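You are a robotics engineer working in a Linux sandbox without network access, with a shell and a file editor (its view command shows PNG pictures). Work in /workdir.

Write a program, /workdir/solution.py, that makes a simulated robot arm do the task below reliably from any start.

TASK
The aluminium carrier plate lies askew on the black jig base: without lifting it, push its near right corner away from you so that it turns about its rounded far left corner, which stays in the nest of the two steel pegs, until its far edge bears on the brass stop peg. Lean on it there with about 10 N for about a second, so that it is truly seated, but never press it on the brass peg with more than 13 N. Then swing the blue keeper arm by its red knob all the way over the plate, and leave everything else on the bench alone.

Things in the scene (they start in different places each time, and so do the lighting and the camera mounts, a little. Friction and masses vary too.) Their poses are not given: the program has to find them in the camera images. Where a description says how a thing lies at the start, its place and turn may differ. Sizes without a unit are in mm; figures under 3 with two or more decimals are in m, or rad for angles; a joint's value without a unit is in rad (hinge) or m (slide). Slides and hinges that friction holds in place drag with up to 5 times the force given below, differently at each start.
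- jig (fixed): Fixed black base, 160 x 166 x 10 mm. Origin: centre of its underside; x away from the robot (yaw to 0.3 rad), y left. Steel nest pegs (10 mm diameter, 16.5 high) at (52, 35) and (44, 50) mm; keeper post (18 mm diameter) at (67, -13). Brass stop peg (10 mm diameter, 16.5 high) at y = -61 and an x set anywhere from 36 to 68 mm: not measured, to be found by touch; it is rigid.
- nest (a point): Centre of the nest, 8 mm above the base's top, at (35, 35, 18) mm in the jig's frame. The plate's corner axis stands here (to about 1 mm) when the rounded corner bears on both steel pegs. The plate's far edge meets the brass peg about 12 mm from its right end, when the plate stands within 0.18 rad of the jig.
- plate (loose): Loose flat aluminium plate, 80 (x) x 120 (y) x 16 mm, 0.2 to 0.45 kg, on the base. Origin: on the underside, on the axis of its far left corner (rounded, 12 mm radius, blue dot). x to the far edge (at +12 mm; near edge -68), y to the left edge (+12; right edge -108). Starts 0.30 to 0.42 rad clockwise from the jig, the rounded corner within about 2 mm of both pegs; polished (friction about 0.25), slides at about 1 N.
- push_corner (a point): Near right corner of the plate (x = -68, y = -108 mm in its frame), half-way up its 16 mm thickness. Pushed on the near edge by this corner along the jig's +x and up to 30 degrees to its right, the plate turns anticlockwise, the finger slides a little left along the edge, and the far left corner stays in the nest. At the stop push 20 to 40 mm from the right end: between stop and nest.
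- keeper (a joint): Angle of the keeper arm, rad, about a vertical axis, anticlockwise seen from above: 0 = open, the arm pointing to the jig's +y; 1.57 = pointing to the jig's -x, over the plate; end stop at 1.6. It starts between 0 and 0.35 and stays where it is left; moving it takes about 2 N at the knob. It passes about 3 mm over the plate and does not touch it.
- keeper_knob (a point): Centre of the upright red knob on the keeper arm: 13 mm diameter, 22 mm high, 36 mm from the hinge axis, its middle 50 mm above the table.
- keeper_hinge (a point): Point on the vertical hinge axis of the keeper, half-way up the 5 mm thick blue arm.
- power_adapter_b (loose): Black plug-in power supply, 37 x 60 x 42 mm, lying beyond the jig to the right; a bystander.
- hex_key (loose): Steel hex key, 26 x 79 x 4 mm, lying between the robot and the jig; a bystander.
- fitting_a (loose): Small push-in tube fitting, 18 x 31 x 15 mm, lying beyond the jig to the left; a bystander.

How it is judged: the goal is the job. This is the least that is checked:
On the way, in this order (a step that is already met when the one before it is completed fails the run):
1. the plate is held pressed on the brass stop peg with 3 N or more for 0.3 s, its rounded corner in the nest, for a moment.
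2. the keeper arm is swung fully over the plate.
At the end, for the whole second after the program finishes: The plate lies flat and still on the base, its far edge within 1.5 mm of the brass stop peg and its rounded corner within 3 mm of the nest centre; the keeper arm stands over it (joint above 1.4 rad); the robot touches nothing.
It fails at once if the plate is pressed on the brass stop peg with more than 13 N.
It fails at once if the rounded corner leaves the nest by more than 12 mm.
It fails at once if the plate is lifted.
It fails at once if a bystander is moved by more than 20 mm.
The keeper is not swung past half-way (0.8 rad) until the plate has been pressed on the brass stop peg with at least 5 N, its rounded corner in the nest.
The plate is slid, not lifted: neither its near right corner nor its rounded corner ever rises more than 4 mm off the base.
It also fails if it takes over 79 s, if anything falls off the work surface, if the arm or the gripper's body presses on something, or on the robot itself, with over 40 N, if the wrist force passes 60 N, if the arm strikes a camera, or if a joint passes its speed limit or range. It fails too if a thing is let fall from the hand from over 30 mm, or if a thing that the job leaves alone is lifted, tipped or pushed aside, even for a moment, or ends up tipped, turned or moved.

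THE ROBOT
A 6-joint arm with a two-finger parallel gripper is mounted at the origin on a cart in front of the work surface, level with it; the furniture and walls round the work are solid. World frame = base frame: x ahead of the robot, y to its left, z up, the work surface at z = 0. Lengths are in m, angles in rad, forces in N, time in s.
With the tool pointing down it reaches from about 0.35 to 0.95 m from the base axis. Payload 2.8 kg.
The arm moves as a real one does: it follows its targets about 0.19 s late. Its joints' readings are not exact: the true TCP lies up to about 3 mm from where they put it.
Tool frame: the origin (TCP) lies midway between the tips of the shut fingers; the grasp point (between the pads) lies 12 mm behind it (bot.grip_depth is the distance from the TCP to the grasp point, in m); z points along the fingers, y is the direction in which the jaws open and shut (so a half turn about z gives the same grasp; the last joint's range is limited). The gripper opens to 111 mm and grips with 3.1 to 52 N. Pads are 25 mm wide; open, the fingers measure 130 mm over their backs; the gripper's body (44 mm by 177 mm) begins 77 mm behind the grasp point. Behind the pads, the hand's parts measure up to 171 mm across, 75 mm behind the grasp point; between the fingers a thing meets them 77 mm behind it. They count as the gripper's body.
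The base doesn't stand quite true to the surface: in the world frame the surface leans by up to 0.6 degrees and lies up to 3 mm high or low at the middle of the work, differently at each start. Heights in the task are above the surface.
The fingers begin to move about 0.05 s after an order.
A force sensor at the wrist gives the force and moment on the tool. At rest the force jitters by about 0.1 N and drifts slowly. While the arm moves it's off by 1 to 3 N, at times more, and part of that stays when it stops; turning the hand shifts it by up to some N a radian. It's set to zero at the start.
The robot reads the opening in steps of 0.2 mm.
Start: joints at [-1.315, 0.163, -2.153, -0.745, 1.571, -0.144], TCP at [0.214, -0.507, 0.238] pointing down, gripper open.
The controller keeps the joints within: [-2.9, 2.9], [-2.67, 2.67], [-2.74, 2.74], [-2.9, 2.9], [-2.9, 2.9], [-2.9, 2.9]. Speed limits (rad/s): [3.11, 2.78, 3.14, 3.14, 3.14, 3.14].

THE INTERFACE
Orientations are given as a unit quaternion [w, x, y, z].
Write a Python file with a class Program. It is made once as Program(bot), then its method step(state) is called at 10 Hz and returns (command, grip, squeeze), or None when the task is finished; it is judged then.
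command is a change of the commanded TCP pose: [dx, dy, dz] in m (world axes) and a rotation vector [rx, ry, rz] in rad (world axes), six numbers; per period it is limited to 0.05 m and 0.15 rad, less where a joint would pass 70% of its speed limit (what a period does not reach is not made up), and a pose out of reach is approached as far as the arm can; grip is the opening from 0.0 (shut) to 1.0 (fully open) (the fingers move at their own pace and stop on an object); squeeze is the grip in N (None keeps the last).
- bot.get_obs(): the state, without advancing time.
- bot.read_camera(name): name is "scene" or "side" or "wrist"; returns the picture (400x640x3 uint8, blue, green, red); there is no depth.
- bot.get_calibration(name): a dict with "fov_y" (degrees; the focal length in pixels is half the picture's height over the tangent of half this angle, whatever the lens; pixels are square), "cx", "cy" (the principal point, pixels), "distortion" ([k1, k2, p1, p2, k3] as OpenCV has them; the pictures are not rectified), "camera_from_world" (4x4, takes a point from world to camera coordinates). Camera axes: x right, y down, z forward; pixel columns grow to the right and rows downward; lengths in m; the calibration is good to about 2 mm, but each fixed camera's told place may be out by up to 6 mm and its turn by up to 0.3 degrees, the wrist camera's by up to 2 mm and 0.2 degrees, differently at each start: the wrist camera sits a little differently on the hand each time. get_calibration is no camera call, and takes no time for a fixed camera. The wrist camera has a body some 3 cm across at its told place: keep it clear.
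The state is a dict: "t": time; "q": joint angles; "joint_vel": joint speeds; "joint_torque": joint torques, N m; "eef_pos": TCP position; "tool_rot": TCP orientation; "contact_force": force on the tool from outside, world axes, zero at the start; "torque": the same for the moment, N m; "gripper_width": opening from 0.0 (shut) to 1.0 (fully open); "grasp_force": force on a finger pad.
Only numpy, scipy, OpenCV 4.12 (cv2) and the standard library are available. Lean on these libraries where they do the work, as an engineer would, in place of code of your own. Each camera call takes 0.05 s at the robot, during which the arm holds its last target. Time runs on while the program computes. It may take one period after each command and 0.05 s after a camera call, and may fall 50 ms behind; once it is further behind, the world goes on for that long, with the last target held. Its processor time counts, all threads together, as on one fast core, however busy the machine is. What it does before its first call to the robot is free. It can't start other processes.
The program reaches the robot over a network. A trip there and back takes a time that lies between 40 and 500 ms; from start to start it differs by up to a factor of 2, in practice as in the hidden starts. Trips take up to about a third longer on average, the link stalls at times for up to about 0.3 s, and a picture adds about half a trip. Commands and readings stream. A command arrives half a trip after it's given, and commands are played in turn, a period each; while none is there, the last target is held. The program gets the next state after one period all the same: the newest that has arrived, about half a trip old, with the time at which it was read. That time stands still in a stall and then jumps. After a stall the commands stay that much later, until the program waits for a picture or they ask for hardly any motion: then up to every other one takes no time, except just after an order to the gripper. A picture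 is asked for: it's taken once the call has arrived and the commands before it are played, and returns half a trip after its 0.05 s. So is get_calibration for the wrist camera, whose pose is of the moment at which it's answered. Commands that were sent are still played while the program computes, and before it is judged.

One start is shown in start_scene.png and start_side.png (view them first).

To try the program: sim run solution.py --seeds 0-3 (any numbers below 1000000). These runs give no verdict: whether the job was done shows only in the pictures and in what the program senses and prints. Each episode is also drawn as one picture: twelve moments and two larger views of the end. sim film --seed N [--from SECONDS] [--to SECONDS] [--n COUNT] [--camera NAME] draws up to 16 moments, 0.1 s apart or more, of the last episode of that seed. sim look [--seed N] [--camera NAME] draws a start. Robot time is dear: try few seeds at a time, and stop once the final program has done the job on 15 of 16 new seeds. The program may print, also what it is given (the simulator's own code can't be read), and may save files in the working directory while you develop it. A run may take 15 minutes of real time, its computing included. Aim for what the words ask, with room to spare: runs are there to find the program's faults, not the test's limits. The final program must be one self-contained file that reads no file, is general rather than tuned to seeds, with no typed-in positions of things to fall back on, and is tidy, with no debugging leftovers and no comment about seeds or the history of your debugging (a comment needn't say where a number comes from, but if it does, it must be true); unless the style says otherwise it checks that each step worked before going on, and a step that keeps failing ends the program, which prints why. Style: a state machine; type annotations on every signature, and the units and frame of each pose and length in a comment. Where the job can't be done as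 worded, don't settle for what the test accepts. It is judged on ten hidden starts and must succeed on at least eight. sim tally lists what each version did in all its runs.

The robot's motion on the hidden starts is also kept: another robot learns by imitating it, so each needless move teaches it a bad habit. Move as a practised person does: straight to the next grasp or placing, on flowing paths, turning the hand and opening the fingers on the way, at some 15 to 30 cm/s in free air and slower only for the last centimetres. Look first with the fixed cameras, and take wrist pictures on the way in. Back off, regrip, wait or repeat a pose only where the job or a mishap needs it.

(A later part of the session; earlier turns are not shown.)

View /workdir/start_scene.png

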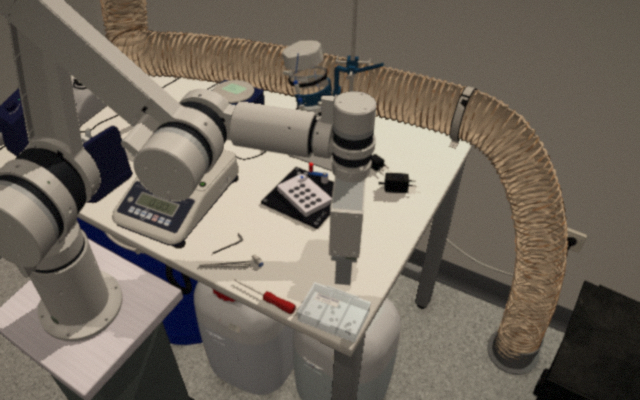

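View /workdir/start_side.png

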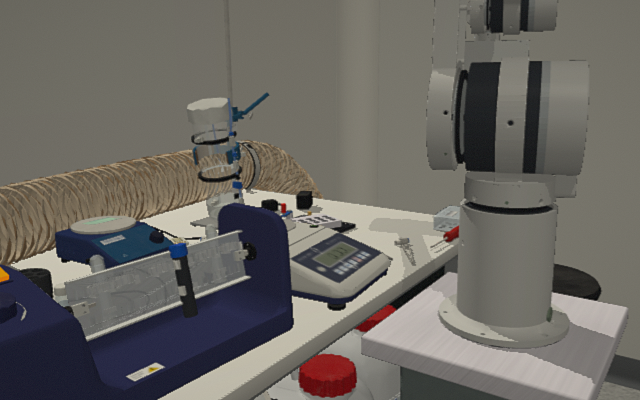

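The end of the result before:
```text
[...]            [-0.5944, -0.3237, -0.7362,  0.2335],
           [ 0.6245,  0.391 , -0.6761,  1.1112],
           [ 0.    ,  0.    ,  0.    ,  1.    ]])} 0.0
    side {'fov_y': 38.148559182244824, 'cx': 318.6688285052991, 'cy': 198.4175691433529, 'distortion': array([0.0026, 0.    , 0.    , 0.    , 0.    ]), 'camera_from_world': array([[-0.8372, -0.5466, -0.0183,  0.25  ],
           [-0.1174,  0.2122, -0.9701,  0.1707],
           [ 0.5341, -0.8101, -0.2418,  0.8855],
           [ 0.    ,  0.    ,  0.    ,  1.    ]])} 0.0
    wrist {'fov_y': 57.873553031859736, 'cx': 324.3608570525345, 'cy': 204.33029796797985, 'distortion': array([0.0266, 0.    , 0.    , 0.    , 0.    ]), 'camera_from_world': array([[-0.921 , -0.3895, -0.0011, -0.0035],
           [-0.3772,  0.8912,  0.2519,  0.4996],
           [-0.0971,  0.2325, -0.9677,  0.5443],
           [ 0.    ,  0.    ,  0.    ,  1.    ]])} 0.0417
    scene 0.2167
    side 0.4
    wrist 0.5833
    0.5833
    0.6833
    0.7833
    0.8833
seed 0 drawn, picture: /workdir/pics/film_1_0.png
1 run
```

```bash
cd /workdir; cat > dev/rect.py <<'E'
import cv2,numpy as np
T=np.array([[ 0.5067, -0.8616, -0.0303, -0.4625],[-0.5944, -0.3237, -0.7362,  0.2335],[ 0.6245,  0.391 , -0.6761,  1.1112]])
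f=200/np.tan(np.radians(40.0714/2));K=np.array([[f,0,307],[0,f,192],[0,0,1]])
xs=np.arange(0.95,0.15,-.002);ys=np.arange(0.25,-0.65,-.002)
X,Y=np.meshgrid(xs,ys,indexing='ij');P=np.stack([X,Y,0*X+.01],-1).reshape(-1,3)
uv=cv2.projectPoints(P,cv2.Rodrigues(T[:,:3])[0],T[:,3],K,np.array([-.19,0,0,0,0]))[0].reshape(*X.shape,2).astype('f4')
o=[]
for i in range(1,7):
    r=cv2.remap(cv2.imread(f'pics/look_{i}.png'),uv,None,1)
    for x in np.arange(.2,.95,.1): cv2.putText(r,'%.1f'%x,(0,int((.95-x)/.002)),0,.4,(0,0,255))
    for y in np.arange(-.6,.25,.1): cv2.putText(r,'|%.1f'%y,(int((.25-y)/.002),395),0,.4,(0,0,255))
    o.append(r)
cv2.imwrite('/tmp/m.png',np.vstack([np.hstack(o[:3]),np.hstack(o[3:])]))
E
python3 dev/rect.py
```

View /tmp/m.png

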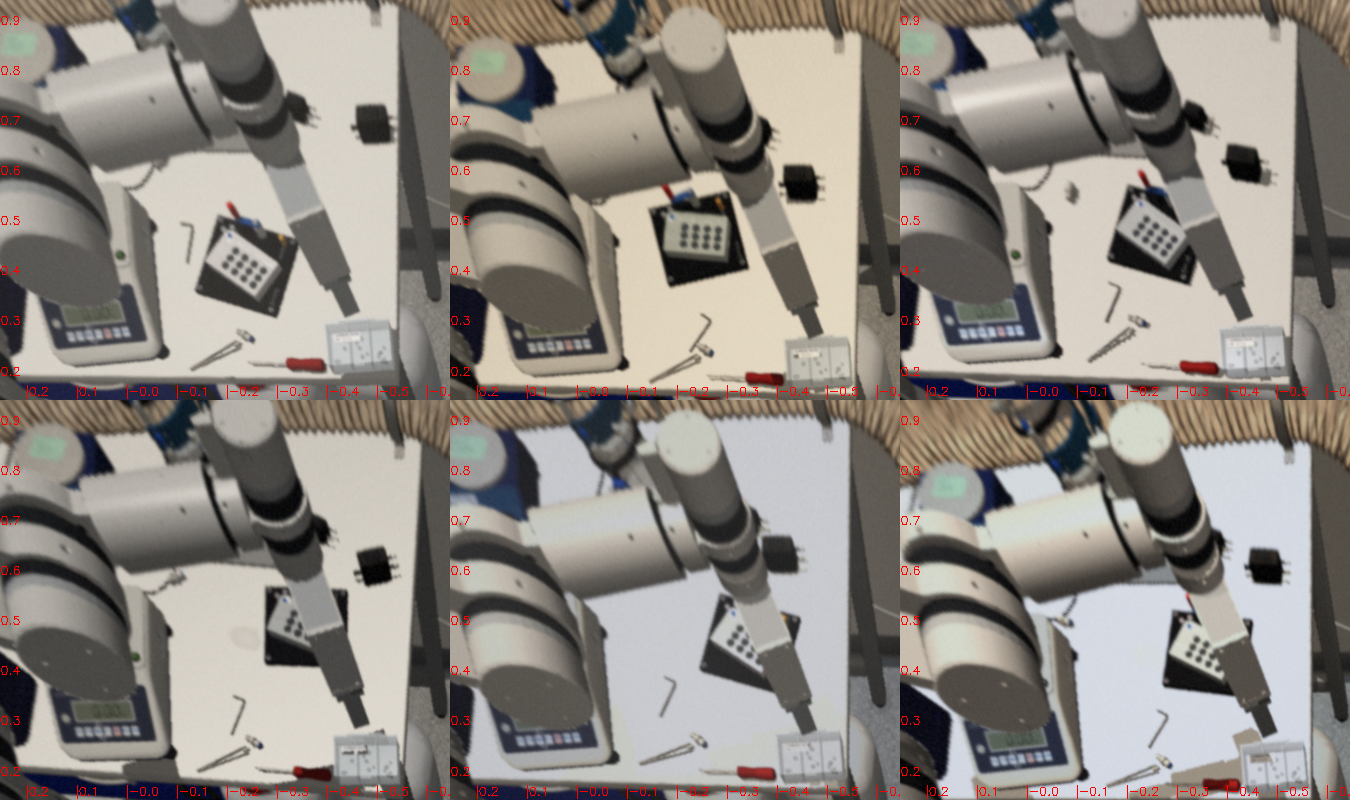

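```bash
cd /workdir; mkdir -p dev/looks; for i in 1 2 3 4 5 6; do cp pics/look_$i.png dev/looks/s$((i-1)).png; done; for s in $(seq 6 35); do p=$(sim look --seed $s --camera scene | awk '{print $2}'); mv $p dev/looks/s$s.png; done
cat > dev/coarse.py <<'E'
import cv2,numpy as np,time
T=np.array([[ 0.5067, -0.8616, -0.0303, -0.4625],[-0.5944, -0.3237, -0.7362,  0.2335],[ 0.6245,  0.391 , -0.6761,  1.1112]])
f=200/np.tan(np.radians(40.0714/2));K=np.array([[f,0,307],[0,f,192],[0,0,1]])
S=.004
xs=np.arange(0.2,0.9,S);ys=np.arange(-.6,.3,S)
X,Y=np.meshgrid(xs,ys,indexing='ij');P=np.stack([X,Y,0*X+.01],-1).reshape(-1,3)
uv=cv2.projectPoints(P,cv2.Rodrigues(T[:,:3])[0],T[:,3],K,np.array([-.19,0,0,0,0]))[0].reshape(*X.shape,2).astype('f4')
def R(a): return np.array([[np.cos(a),-np.sin(a)],[np.sin(a),np.cos(a)]])
o=[]
for i in range(36):
    r=cv2.remap(cv2.imread(f'dev/looks/s{i}.png'),uv,None,1)
    t0=time.time()
    g=r.max(2).astype('f4'); g/=np.percentile(g,90)
    d=np.interp(g,[.22,.36,.6,.85],[1,0,0,-1]).astype('f4')
    n=30;G=np.stack(np.meshgrid(*[np.arange(-n,n+1)*S]*2,indexing='ij'),-1)
    best=(-9,);M=None
    for yaw in np.arange(-.3,.31,.1):
        J=G@R(yaw); Pl=(J-[.035,.035]-np.array([.014,.009])@R(yaw))@R(-.36)
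        base=(abs(J)<[.08,.083]).all(-1); ring=(abs(J)<[.1,.103]).all(-1)&~base
        pl=(abs(Pl-[-.028,-.048])<[.04,.06]).all(-1)
        t=(base&~pl)/(base&~pl).sum()-.5*ring/ring.sum()-.5*pl/pl.sum()
        m=cv2.matchTemplate(d,t.astype('f4'),cv2.TM_CCORR)
        M=m if M is None else np.maximum(M,m)
        k=np.unravel_index(m.argmax(),m.shape)
        if m[k]>best[0]: best=(m[k],k,yaw)
    s,k,yaw=best; c=np.array([xs[k[0]+n],ys[k[1]+n]])
    M[max(0,k[0]-20):k[0]+20,max(0,k[1]-20):k[1]+20]=0
    print(i,'%.2f %.2f'%(s,M.max()),c.round(3),round(yaw,2),round(time.time()-t0,3))
    q=(np.array([[1,1],[1,-1],[-1,-1],[-1,1]])*[.08,.083])@R(yaw).T+c
    cv2.polylines(r,[((q-[xs[0],ys[0]])/S)[:,::-1].round().astype('i4')],True,(0,0,255))
    o.append(r[::-1,::-1])
cv2.imwrite('/tmp/m.png',np.vstack([np.hstack(o[i:i+6]) for i in range(0,36,6)]))
E
python3 dev/coarse.py
```

View /tmp/m.png

```text
0 1.24 0.45 [ 0.42  -0.244] -0.3 0.039
1 1.23 0.77 [ 0.472 -0.248] 0.2 0.011
2 1.01 0.53 [ 0.484 -0.264] -0.3 0.01
3 0.84 0.69 [ 0.496 -0.364] 0.0 0.01
4 0.78 0.74 [ 0.464 -0.352] -0.3 0.01
5 0.81 0.78 [ 0.444 -0.368] -0.1 0.011
6 1.36 0.75 [ 0.424 -0.272] 0.0 0.01
7 1.16 0.64 [ 0.46  -0.264] -0.2 0.01
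8 1.14 0.63 [ 0.472 -0.276] 0.1 0.01
9 1.03 0.78 [ 0.42  -0.408] 0.2 0.01
10 0.68 0.61 [ 0.46  -0.376] -0.3 0.01
11 0.99 0.65 [ 0.404 -0.408] -0.3 0.01
12 1.06 0.63 [ 0.432 -0.336] -0.3 0.01
13 0.82 0.55 [ 0.464 -0.356] -0.2 0.01
14 1.04 0.69 [ 0.432 -0.252] 0.2 0.01
15 1.48 0.62 [ 0.428 -0.192] -0.3 0.01
16 1.39 0.77 [ 0.496 -0.236] -0.2 0.01
17 1.07 0.70 [ 0.456 -0.292] -0.1 0.01
18 1.31 0.69 [ 0.416 -0.272] -0.3 0.01
19 1.01 0.68 [ 0.412 -0.336] -0.3 0.01
20 0.77 0.74 [ 0.432 -0.348] 0.0 0.01
21 0.85 0.81 [ 0.436 -0.376] -0.3 0.01
22 0.74 0.73 [0.632 0.168] 0.0 0.01
23 0.85 0.40 [ 0.5   -0.348] -0.3 0.01
24 1.04 0.69 [ 0.436 -0.308] 0.0 0.011
25 0.86 0.69 [ 0.384 -0.376] -0.1 0.011
26 1.28 0.72 [ 0.424 -0.316] 0.1 0.011
27 0.99 0.78 [ 0.42 -0.4 ] -0.1 0.011
28 0.78 0.68 [ 0.452 -0.344] -0.3 0.01
29 1.15 0.71 [ 0.384 -0.32 ] -0.1 0.01
30 0.89 0.71 [ 0.424 -0.348] 0.0 0.01
31 0.92 0.61 [ 0.472 -0.292] 0.1 0.01
32 0.98 0.62 [ 0.464 -0.384] -0.1 0.01
33 1.18 0.64 [ 0.468 -0.276] -0.1 0.01
34 0.66 0.66 [0.608 0.176] -0.1 0.01
35 1.04 0.49 [ 0.544 -0.36 ] 0.3 0.01
```

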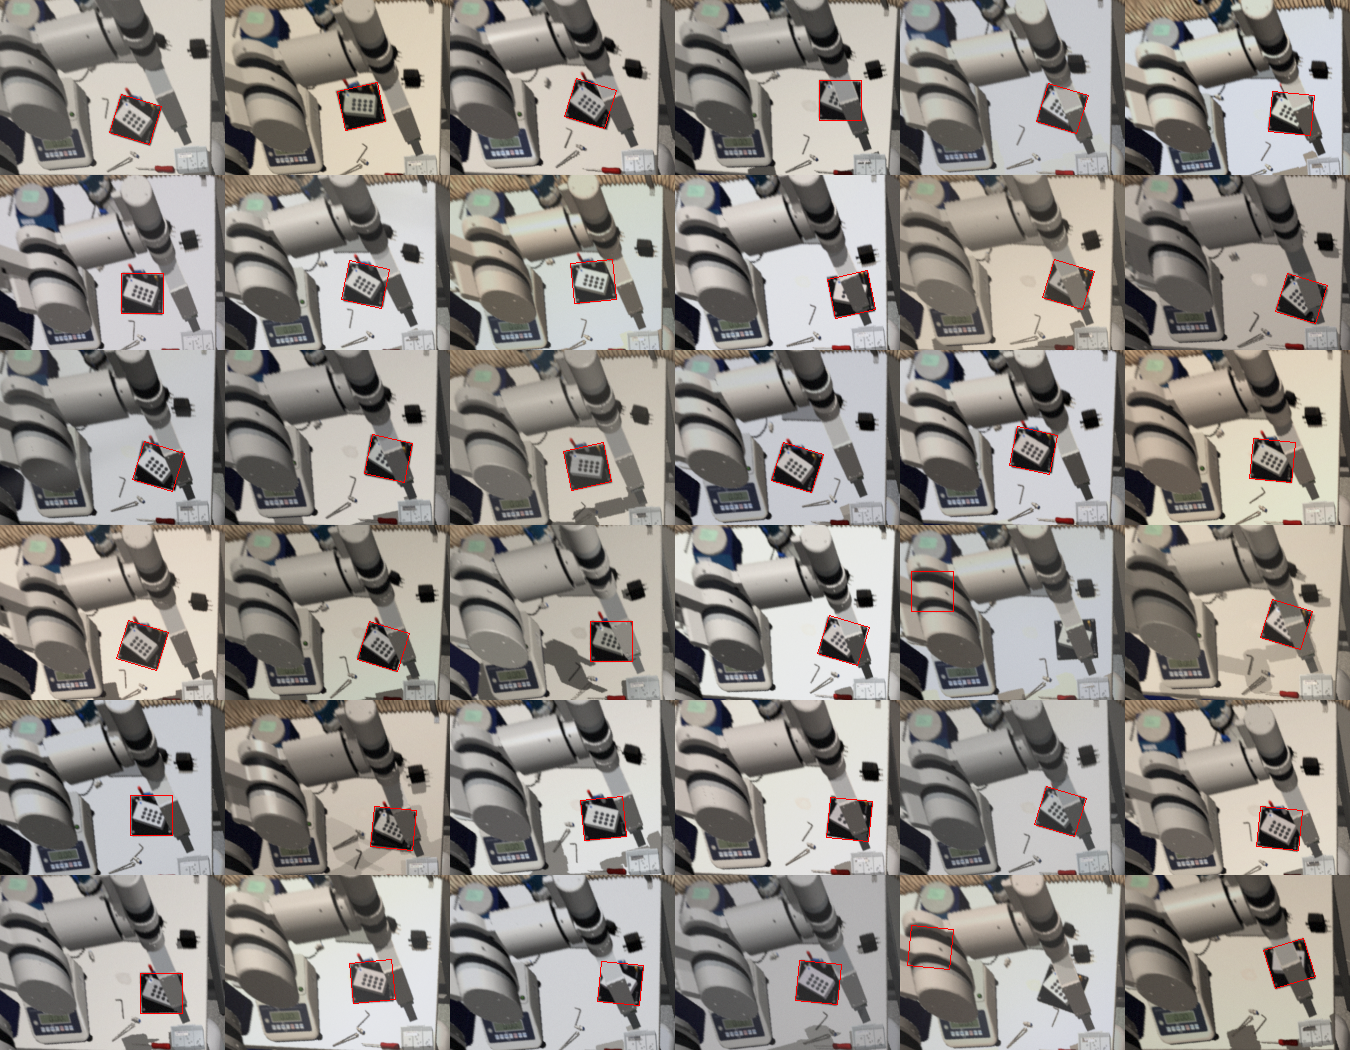

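```bash
cd /workdir; cat > dev/c2.py <<'E'
import cv2,numpy as np
def R(a): return np.array([[np.cos(a),-np.sin(a)],[np.sin(a),np.cos(a)]])
def coarse(img,T,K,D):
    S=.004
    xs=np.arange(0.1,1.0,S);ys=np.arange(-.7,.7,S)
    X,Y=np.meshgrid(xs,ys,indexing='ij');P=np.stack([X,Y,0*X+.01],-1).reshape(-1,3)
    pc=P@T[:3,:3].T+T[:3,3]; n=pc[:,:2]/pc[:,2:]; r2=np.minimum((n**2).sum(1,keepdims=True),1)
    uv=(n*(1+D[0]*r2)*K[0,0]+K[:2,2]).reshape(*X.shape,2).astype('f4')
    r=cv2.remap(img,uv,None,1)
    g=r.max(2).astype('f4'); g/=np.percentile(g,95)
    dark=np.interp(g,[.25,.4],[1,0]).astype('f4'); br=np.interp(g,[.75,.9],[0,1]).astype('f4'); lt=np.interp(g,[.4,.6],[0,1]).astype('f4')
    n=30;G=np.stack(np.meshgrid(*[np.arange(-n,n+1)*S]*2,indexing='ij'),-1)
    best=(-9,);M=None
    cc=lambda a,t: cv2.matchTemplate(a,(t/t.sum()).astype('f4'),cv2.TM_CCORR)
    for yaw in np.arange(-.3,.31,.1):
        J=G@R(yaw); Pl=(J-[.035,.035]-np.array([.014,.009])@R(yaw))@R(-.36)
        base=(abs(J)<[.08,.083]).all(-1); ring=(abs(J)<[.1,.103]).all(-1)&~base
        pl=(abs(Pl-[-.028,-.048])<[.04,.06]).all(-1)
        m=np.maximum(cc(dark,base&~pl)-cc(br,base&~pl),0)*np.maximum(cc(br,ring)-cc(dark,ring),0)*cc(lt,pl)
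        M=m if M is None else np.maximum(M,m)
        k=np.unravel_index(m.argmax(),m.shape)
        if m[k]>best[0]: best=(m[k],k,yaw)
    s,k,yaw=best; c=np.array([xs[k[0]+n],ys[k[1]+n]])
    M[max(0,k[0]-20):k[0]+20,max(0,k[1]-20):k[1]+20]=0
    return c,yaw,s,M.max()
if __name__=='__main__':
    T=np.array([[ 0.5067, -0.8616, -0.0303, -0.4625],[-0.5944, -0.3237, -0.7362,  0.2335],[ 0.6245,  0.391 , -0.6761,  1.1112]])
    f=200/np.tan(np.radians(40.0714/2));K=np.array([[f,0,307],[0,f,192],[0,0,1]])
    for i in range(36):
        c,y,s,m=coarse(cv2.imread(f'dev/looks/s{i}.png'),T,K,[-.19]); print(i,c.round(3),'%.1f %.3f %.3f'%(y,s,m))
E
python3 dev/c2.py
(sed '/^if __name__/,$d' dev/c2.py; cat <<'E'
import pickle,time
from scipy.spatial.transform import Rotation as Ro
class Program:
    def __init__(s,bot):
        s.bot=bot; s.g=s.run(); s.shots=[]
    def shot(s,c):
        im=s.bot.read_camera(c); cal=s.bot.get_calibration(c); s.shots.append((c,im,cal,s.bot.get_obs())); return im,cal
    def move(s,p,yaw,n):
        p=np.array(p);u=np.arange(n+1)/n; w=np.diff(u*u*(3-2*u))
        dp=p-s.p;dy=yaw-s.yaw
        for k in w: yield np.r_[dp*k,0,0,dy*k],0.,20.
        s.p=p;s.yaw=yaw
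        for k in range(6): yield np.zeros(6),0.,20.
    def run(s):
        st=s.bot.get_obs(); s.p=st['eef_pos'].copy(); m=Ro.from_quat(st['tool_rot'],scalar_first=True).as_matrix(); s.yaw=np.arctan2(m[1,0],m[0,0])
        im,cal=s.shot('scene'); s.shot('wrist')
        f=200/np.tan(np.radians(cal['fov_y']/2))
        c,y,a,b=coarse(im,cal['camera_from_world'],np.array([[f,0,cal['cx']],[0,f,cal['cy']],[0,0,1]]),cal['distortion']); print(c,y,a,b)
        yield from s.move([*(c+R(y)@[-.08,0.]),.17],y-1.57,16); s.shot('wrist'); s.shot('scene')
        yield from s.move([*(c+R(y)@[-.075,-.03]),.08],y-1.57,8); s.shot('wrist')
        yield from s.move([*(c+R(y)@[-.075,-.02]),.12],y-.6,12); s.shot('wrist'); s.shot('side');s.shot('scene')
        pickle.dump((c,y,s.shots),open('dev/d_%03d_%03d.pkl'%(c[0]*1000,-c[1]*1000),'wb'))
    def step(s,st):
        return next(s.g,None)
E
) > dev/p1.py; sim run dev/p1.py --seeds 0-2; ls dev
```

```text
0 [ 0.416 -0.244] -0.3 0.399 0.024
1 [ 0.472 -0.248] 0.2 0.399 0.051
2 [ 0.48  -0.264] -0.3 0.241 0.039
3 [ 0.496 -0.364] 0.0 0.222 0.038
4 [ 0.464 -0.348] -0.3 0.113 0.078
5 [ 0.444 -0.368] -0.1 0.140 0.108
6 [ 0.424 -0.272] 0.0 0.437 0.086
7 [ 0.46  -0.264] -0.2 0.345 0.081
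8 [ 0.472 -0.276] 0.1 0.324 0.074
9 [ 0.42  -0.408] 0.2 0.149 0.063
10 [ 0.46  -0.376] -0.3 0.187 0.029
11 [ 0.404 -0.408] -0.3 0.217 0.042
12 [ 0.432 -0.336] -0.3 0.229 0.041
13 [ 0.464 -0.352] -0.2 0.148 0.036
14 [ 0.432 -0.252] 0.2 0.407 0.033
15 [ 0.428 -0.192] -0.3 0.548 0.100
16 [ 0.496 -0.236] -0.1 0.451 0.103
17 [ 0.456 -0.292] -0.1 0.272 0.048
18 [ 0.416 -0.272] -0.3 0.502 0.048
19 [ 0.412 -0.332] -0.3 0.241 0.032
20 [ 0.432 -0.348] 0.0 0.195 0.090
21 [ 0.436 -0.372] -0.3 0.204 0.110
22 [ 0.44  -0.408] 0.1 0.132 0.074
23 [ 0.5   -0.348] -0.3 0.138 0.027
24 [ 0.436 -0.308] 0.0 0.224 0.103
25 [ 0.384 -0.376] -0.1 0.122 0.046
26 [ 0.424 -0.316] 0.1 0.337 0.043
27 [ 0.42 -0.4 ] -0.1 0.140 0.071
28 [ 0.452 -0.344] -0.3 0.171 0.042
29 [ 0.384 -0.32 ] -0.1 0.312 0.054
30 [ 0.424 -0.348] 0.0 0.182 0.067
31 [ 0.472 -0.288] 0.1 0.236 0.087
32 [ 0.464 -0.384] -0.1 0.169 0.097
33 [ 0.468 -0.276] -0.1 0.356 0.066
34 [ 0.444 -0.356] -0.3 0.098 0.073
35 [ 0.544 -0.36 ] 0.3 0.268 0.038
seed 0: ran (8.47 s)
  peaks (forces smoothed over 0.04 s; joint_speed as a share of its limit): {'wrist_N': 0.79, 'joint_speed': 0.37}
  printed:
    [ 0.416 -0.244] -0.3 0.4010793 0.024680883
seed 1: ran (8.37 s, 0.05 s of it while the program computed)
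  peaks (forces smoothed over 0.04 s; joint_speed as a share of its limit): {'wrist_N': 0.69, 'joint_speed': 0.37}
  printed:
    [ 0.504 -0.224] 0.3000000000000001 0.40807253 0.0576023
seed 2: ran (8.57 s)
  peaks (forces smoothed over 0.04 s; joint_speed as a share of its limit): {'wrist_N': 0.67, 'joint_speed': 0.36}
  printed:
    [ 0.484 -0.268] -0.19999999999999998 0.23371965 0.038552158
seed 0 drawn, picture: /workdir/pics/film_4_0.png
seed 1 drawn, picture: /workdir/pics/film_4_1.png
seed 2 drawn, picture: /workdir/pics/film_4_2.png
3 run
c2.py
coarse.py
d_416_243.pkl
d_484_267.pkl
d_504_223.pkl
looks
p0.py
p1.py
rect.py
```

```bash
cd /workdir; python3 -c "
import cv2,numpy as np,pickle,glob
rows=[]
for f in sorted(glob.glob('dev/d_*.pkl')):
    c,y,sh=pickle.load(open(f,'rb'))
    rows.append(np.hstack([s[1] for s in sh if s[0]=='wrist'][1:]))
cv2.imwrite('/tmp/m.png',np.vstack(rows))
cv2.imwrite('/tmp/n.png',cv2.resize(sh[4][1],None,fx=2.5,fy=2.5,interpolation=cv2.INTER_CUBIC))"
```

View /tmp/m.png

View /tmp/n.png

View /workdir/pics/film_4_1.png

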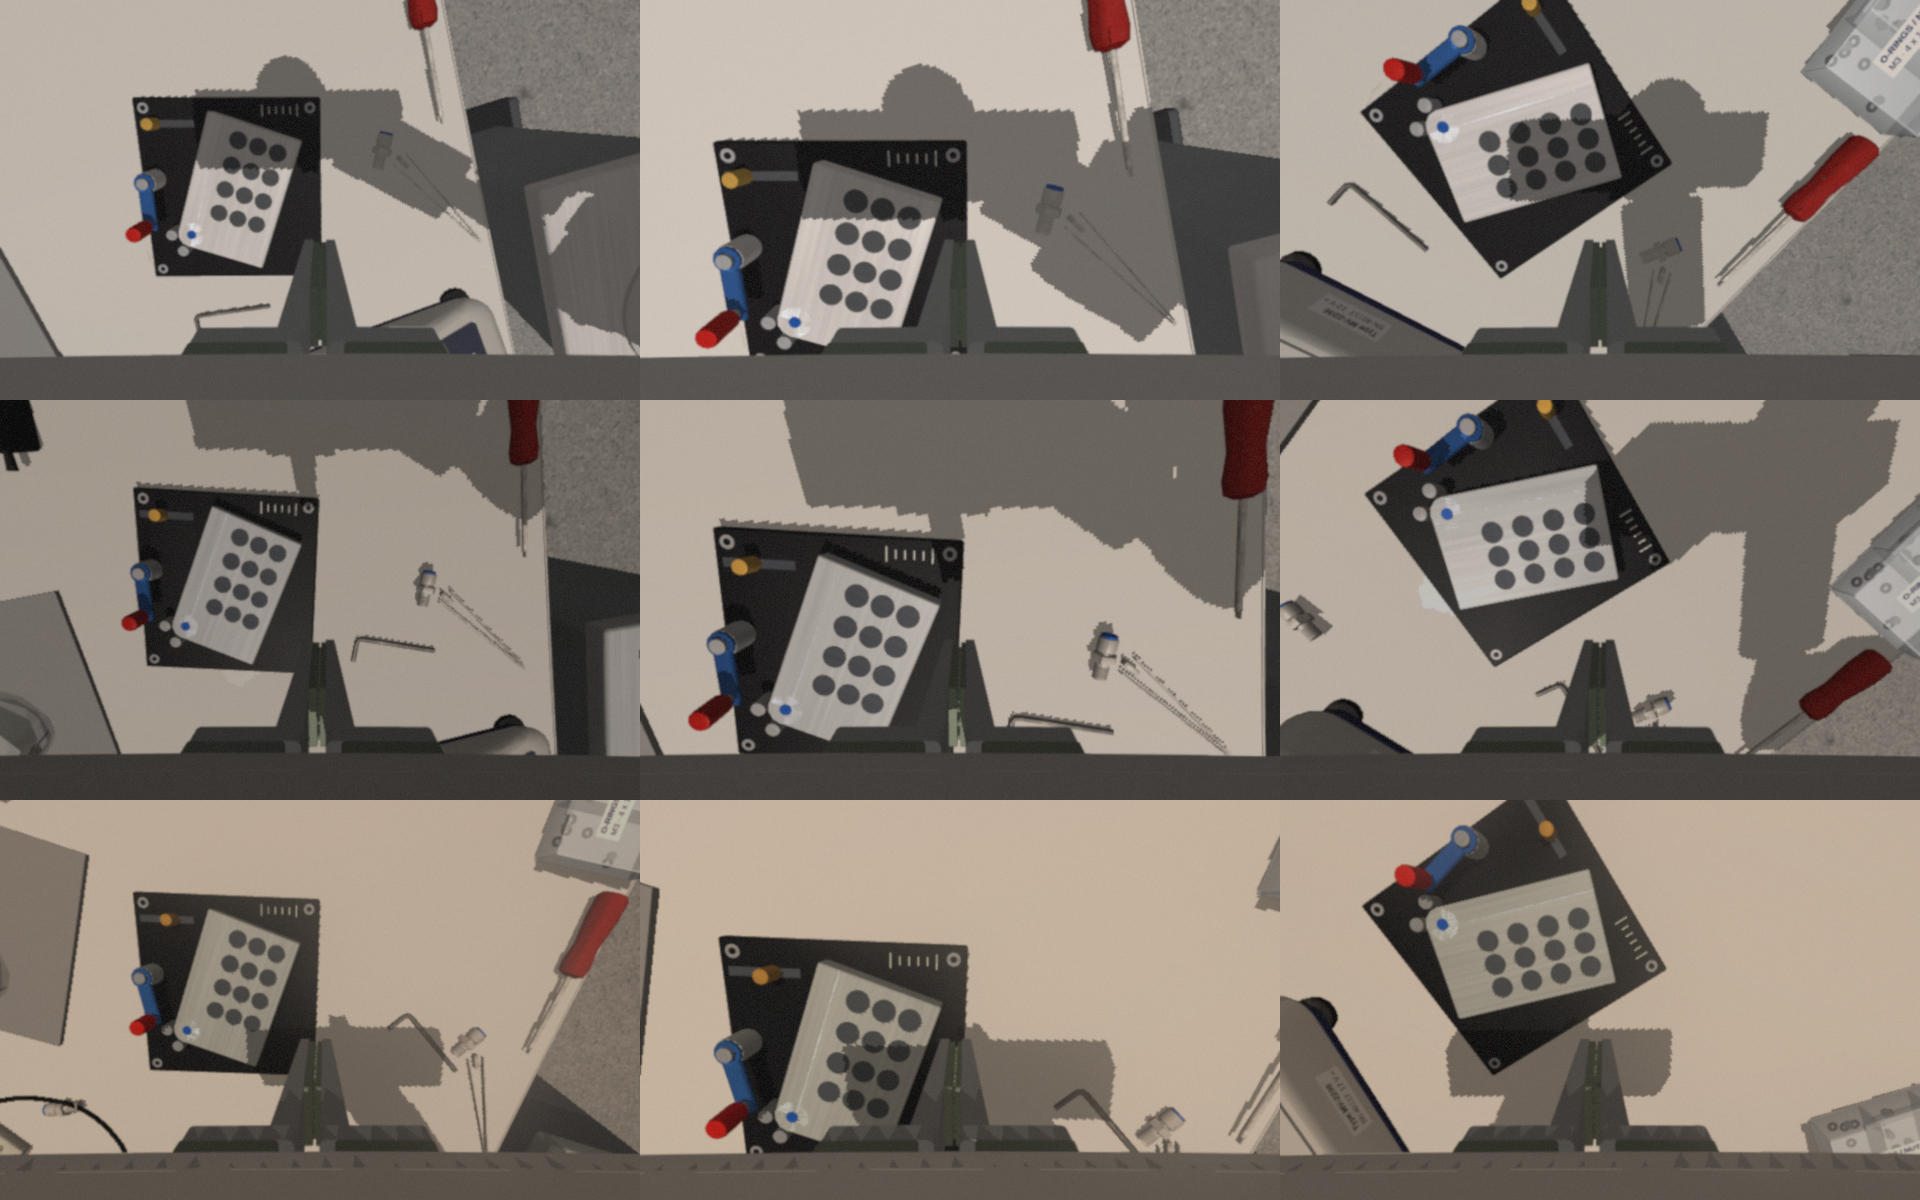

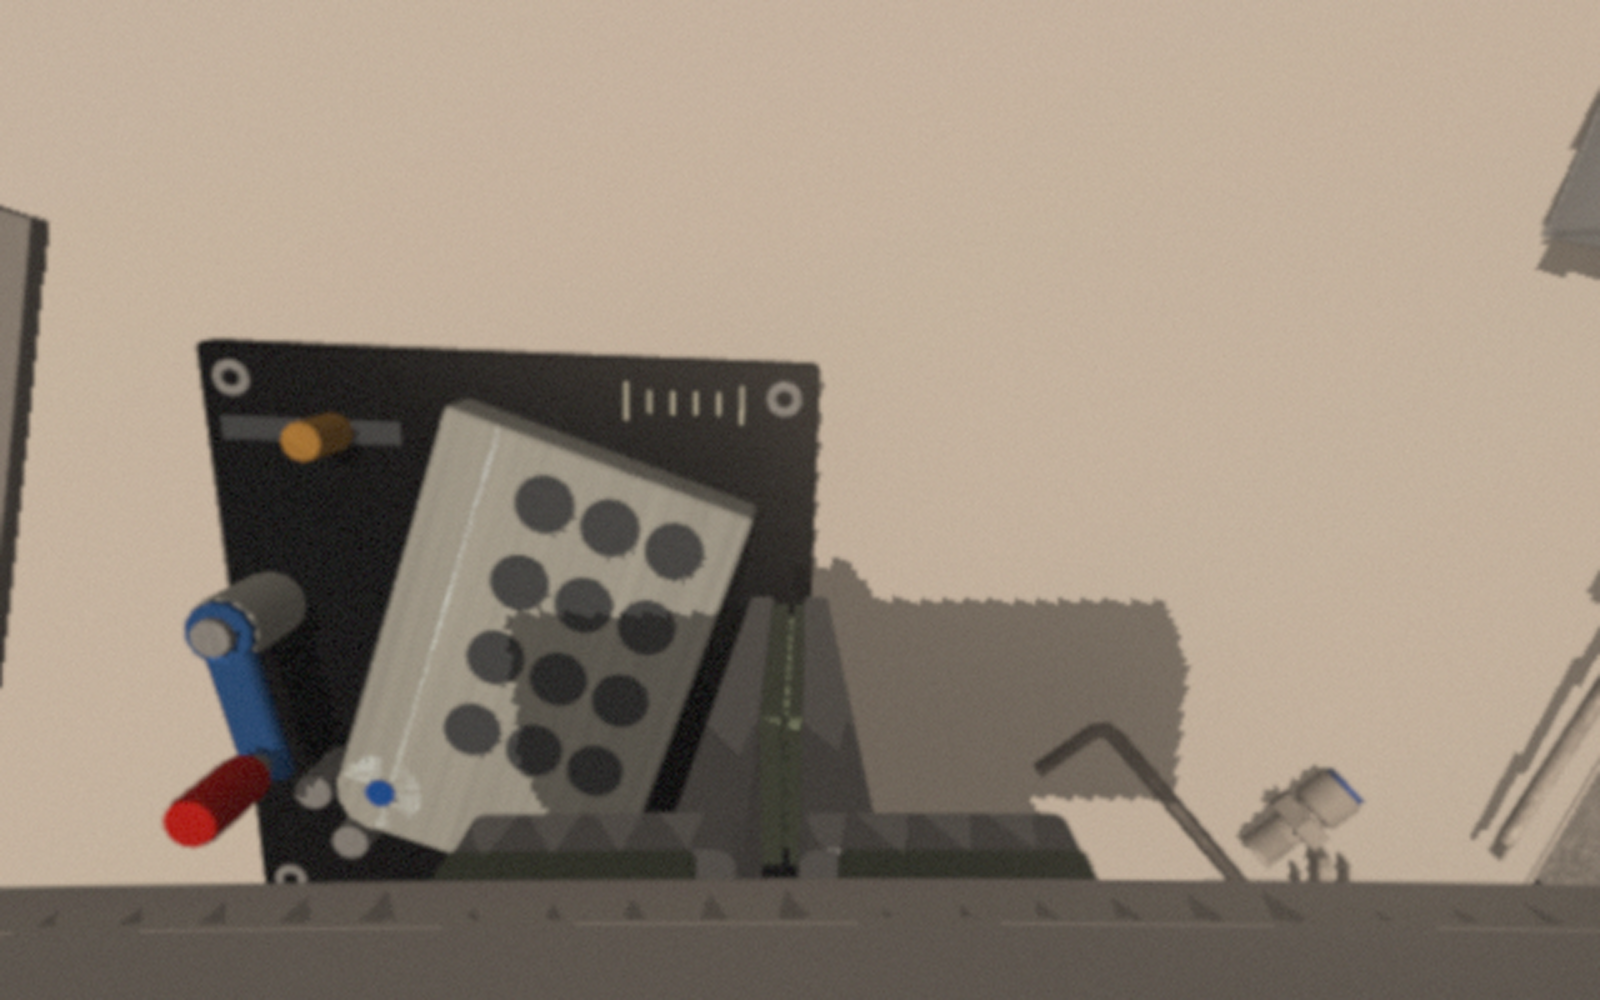

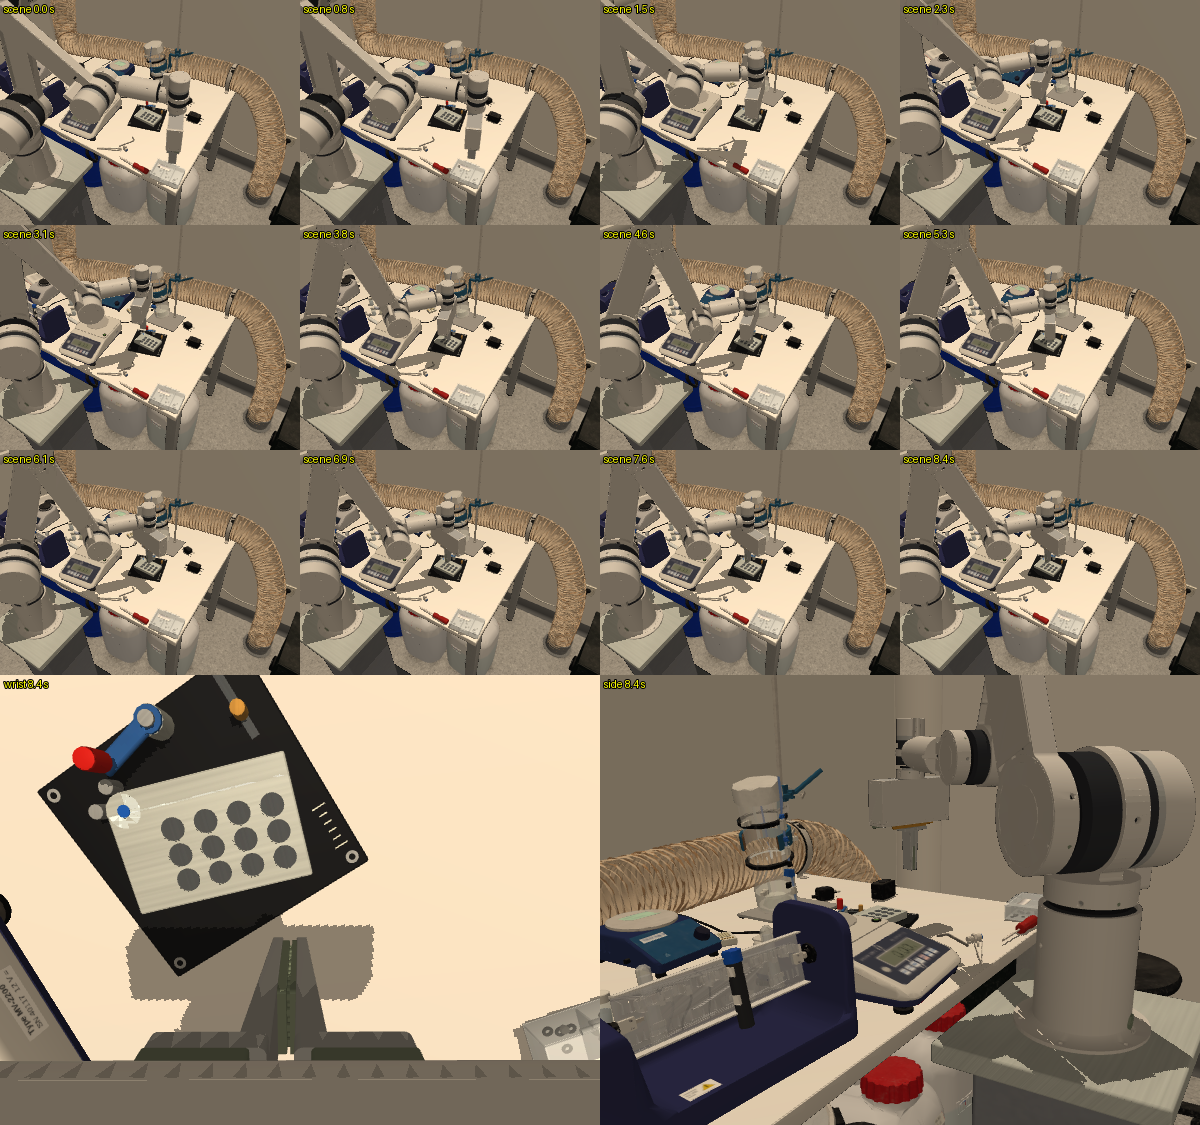

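```bash
cd /workdir; cat > dev/v1.py <<'E'
import cv2,numpy as np,pickle,glob
from scipy.optimize import least_squares
from scipy.ndimage import map_coordinates
from scipy.spatial.transform import Rotation as Ro
np.set_printoptions(precision=4,suppress=True,linewidth=160)
def Rz(a): return np.array([[np.cos(a),-np.sin(a),0],[np.sin(a),np.cos(a),0],[0,0,1]])
def proj(cal,P):
    T=cal['camera_from_world'];f=200/np.tan(np.radians(cal['fov_y']/2));pc=P@T[:3,:3].T+T[:3,3];n=pc[...,:2]/pc[...,2:]
    return n*(1+cal['distortion'][0]*(n**2).sum(-1,keepdims=True))*f+[cal['cx'],cal['cy']]
def place(p,P): return P@Rz(p[3]).T+p[:3]
out=[]
for f in sorted(glob.glob('dev/d_*.pkl')):
    c,y,sh=pickle.load(open(f,'rb'))
    for _,im,cal,st in [s for s in sh if s[0]=='wrist'][1:]:
        T=cal['camera_from_world'];eye=-T[:3,:3].T@T[:3,3]
        Rt=Ro.from_quat(st['tool_rot'],scalar_first=True).as_matrix()
        g=cv2.GaussianBlur(cv2.cvtColor(im,6).astype('f4'),(0,0),.7)
        p=np.r_[c,0,y]
        for rng in [30,15,6,3,3]:
            P=[];N=[]
            e=(eye-p[:3])@Rz(p[3])
            for n,h,w in [((1,0),.08,.083),((-1,0),.08,.083),((0,1),.083,.08),((0,-1),.083,.08)]:
                n=np.r_[n,0];t=np.array([-n[1],n[0],0]);z=0 if e@n>h else .01
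                for s in np.linspace(-w+.005,w-.005,40): P.append(n*h+t*s+[0,0,z]);N.append(n)
            P=np.array(P);N=np.array(N);Tn=np.cross([0,0,1],N)
            uv=proj(cal,place(p,P));tn=proj(cal,place(p,P+Tn*1e-3))-uv;nn=np.c_[-tn[:,1],tn[:,0]];nn/=np.linalg.norm(nn,axis=1)[:,None]
            s=np.arange(-rng-1,rng+1.01,.25);Q=uv[:,None]+nn[:,None]*s[:,None]
            pr=map_coordinates(g,[Q[...,1],Q[...,0]],order=1,mode='nearest')
            sc=(pr[:,8:]-pr[:,:-8])/(pr[:,:-8]+10)**(.5 if rng>3 else 0)
            k=sc.argmax(1);d=s[4:-4][k];ok=(sc.max(1)>3)&(uv[:,1]<320)&(uv[:,1]>4)&~((uv[:,1]>230)&(abs(uv[:,0]-320)<45))
            tg=uv+nn*d[:,None]
            r=least_squares(lambda q:((proj(cal,place(q,P))-tg)*nn).sum(1)[ok],p,loss='cauchy',f_scale=rng/6,x_scale=[1e-3]*3+[.01]);p=r.x
        print(f,p,np.median(abs(r.fun)).round(2),ok.sum(),'cam',(eye-st['eef_pos'])@Rt)
        X,Y=np.meshgrid(np.arange(.1,-.1,-.0004),np.arange(.1,-.1,-.0004),indexing='ij')
        o=cv2.remap(im,proj(cal,place(p,np.stack([X,Y,0*X+.026],-1))).astype('f4'),None,cv2.INTER_CUBIC)
        out.append(o)
        # dots
        gg=cv2.cvtColor(o,6); cs=cv2.HoughCircles(np.uint8(np.log(gg+5.)*45),cv2.HOUGH_GRADIENT_ALT,1,20,param1=30,param2=.7,minRadius=14,maxRadius=24)
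        b=o[...,0].astype(int)-o[...,2]; b[:110]=0;b[:,220:]=0; yy,xx=np.nonzero(b>b.max()*.5); dot=.1-.0004*np.array([yy.mean(),xx.mean()])
        C=.1-.0004*cs[0][:,[1,0]]-dot
        best=min(np.arange(-.45,-.27,.001),key=lambda a:np.sort(np.diff(np.sort((C@Rz(a)[:2,:2])[:,0])))[:-2].sum())
        L=C@Rz(best)[:2,:2]*1e3
        print(dot,best.round(3),np.sort(L[:,0]).round(1),np.sort(L[:,1]).round(1),np.median(cs[0][:,2])*.4)
cv2.imwrite('/tmp/m.png',np.vstack([np.hstack(out[i:i+3]) for i in (0,3,6)]))
E
python3 dev/v1.py
```

View /tmp/m.png

```text
dev/d_416_243.pkl [ 0.4167 -0.2436 -0.0002 -0.2946] 0.2 131 cam [ 0.0708  0.0037 -0.1631]
[0.0359 0.0355] -0.319 [-53.  -53.  -52.8 -52.7 -35.9 -35.3 -35.3 -35.3 -18.9 -18.6 -18.5 -18.4   1.6  18.1  49.2  49.4] [-94.1 -94.1 -94.1 -72.1 -72.  -71.3 -49.5 -49.5 -49.4 -32.9 -28.  -27.5 -27.    3.2  15.9  40.2] 7.0862603
dev/d_416_243.pkl [ 0.4163 -0.2434  0.0016 -0.2963] 0.1 85 cam [ 0.0709  0.0037 -0.1631]
[0.0359 0.0357] -0.318 [-52.7 -52.7 -52.6 -52.5 -35.7 -35.7 -35.5 -35.3 -18.7 -18.2 -18.2 -18.   37.7  48.5  59.6] [-98.8 -94.4 -94.1 -93.8 -72.2 -71.7 -71.5 -49.8 -49.7 -49.4 -44.9 -31.7 -27.5 -27.5 -27.3] 7.2726035
dev/d_416_243.pkl [ 0.4164 -0.2444  0.0012 -0.2935] 0.04 136 cam [ 0.0708  0.0038 -0.1631]
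[0.0353 0.0353] -0.333 [-61.9 -52.7 -52.1 -51.5 -51.2 -35.3 -35.  -34.9 -34.4 -18.1 -18.1 -17.8 -17.7  42.5  48. ] [-135.8  -94.5  -94.4  -94.2  -72.3  -71.9  -71.6  -50.   -49.7  -49.4  -32.6  -27.7  -27.6  -27.5   16.3] 7.2081385
dev/d_484_267.pkl [ 0.4889 -0.2727 -0.0047 -0.2509] 0.25 139 cam [ 0.0708  0.0037 -0.1631]
[0.0352 0.0351] -0.35 [-62.8 -53.1 -53.1 -52.2 -52.1 -35.7 -35.5 -35.4 -35.4 -18.6 -18.5 -18.5 -18.1  46.   51.6] [-140.4  -94.2  -93.9  -93.9  -72.   -71.8  -71.4  -49.5  -49.5  -49.1  -29.2  -27.1  -27.   -27.    16.5] 7.1502886
dev/d_484_267.pkl [ 0.4896 -0.2727 -0.0034 -0.252 ] 0.24 85 cam [ 0.0708  0.0037 -0.1631]
[0.0354 0.0354] -0.353 [-52.5 -52.4 -52.2 -51.8 -35.5 -35.4 -35.4 -35.3 -18.5 -18.3 -18.2 -18.   43.5  50.2  52.3  55. ] [-94.3 -94.2 -94.1 -82.7 -72.1 -72.  -71.7 -49.9 -49.7 -49.7 -43.4 -29.1 -27.4 -27.3 -27.2  29.8] 7.323543
dev/d_484_267.pkl [ 0.4885 -0.2734 -0.0038 -0.2504] 0.2 137 cam [ 0.0708  0.0037 -0.1631]
[0.0347 0.035 ] -0.356 [-58.3 -52.8 -52.4 -52.3 -52.3 -35.3 -35.2 -34.9 -34.8 -18.3 -17.9 -17.8 -17.7  50. ] [-136.7  -94.3  -94.3  -94.2  -72.2  -72.1  -72.1  -49.6  -49.5  -49.3  -30.7  -27.5  -27.4  -27.3] 7.22813
dev/d_504_223.pkl [ 0.5062 -0.223  -0.0039  0.2657] 0.24 141 cam [ 0.0709  0.0038 -0.1631]
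[0.0359 0.0355] -0.271 [-58.2 -56.1 -55.2 -54.3 -40.9 -39.5 -38.3 -36.5 -23.6 -22.2 -21.4 -19.5   4.1  42.7  47.6  55.1] [-97.9 -92.4 -91.4 -90.4 -70.4 -69.4 -68.2 -48.2 -47.  -45.9 -36.5 -26.5 -25.  -23.7  11.2  17. ] 7.265268
dev/d_504_223.pkl [ 0.5059 -0.2225 -0.0027  0.2639] 0.26 80 cam [ 0.0708  0.0038 -0.1631]
[0.0358 0.0354] -0.333 [-53.1 -52.5 -52.3 -52.1 -35.3 -35.  -34.8 -34.8 -18.1 -17.9 -17.8 -17.8  39.1  44.8  50.8] [-93.7 -93.5 -93.5 -72.  -71.5 -71.5 -50.  -49.2 -49.  -43.8 -30.  -27.5 -27.1 -26.7  27.6] 7.385956
dev/d_504_223.pkl [ 0.505  -0.2221 -0.0034  0.2648] 0.22 138 cam [ 0.0709  0.0037 -0.1631]
[0.0354 0.0354] -0.331 [-60.7 -52.7 -52.5 -52.5 -52.4 -35.2 -35.2 -35.1 -34.8 -18.3 -17.9 -17.9 -17.8  35.3  48.5] [-137.8  -94.   -93.9  -93.9  -72.   -71.5  -71.5  -49.6  -49.5  -49.4  -32.2  -27.5  -27.2  -26.8   12.3] 7.3393016
```

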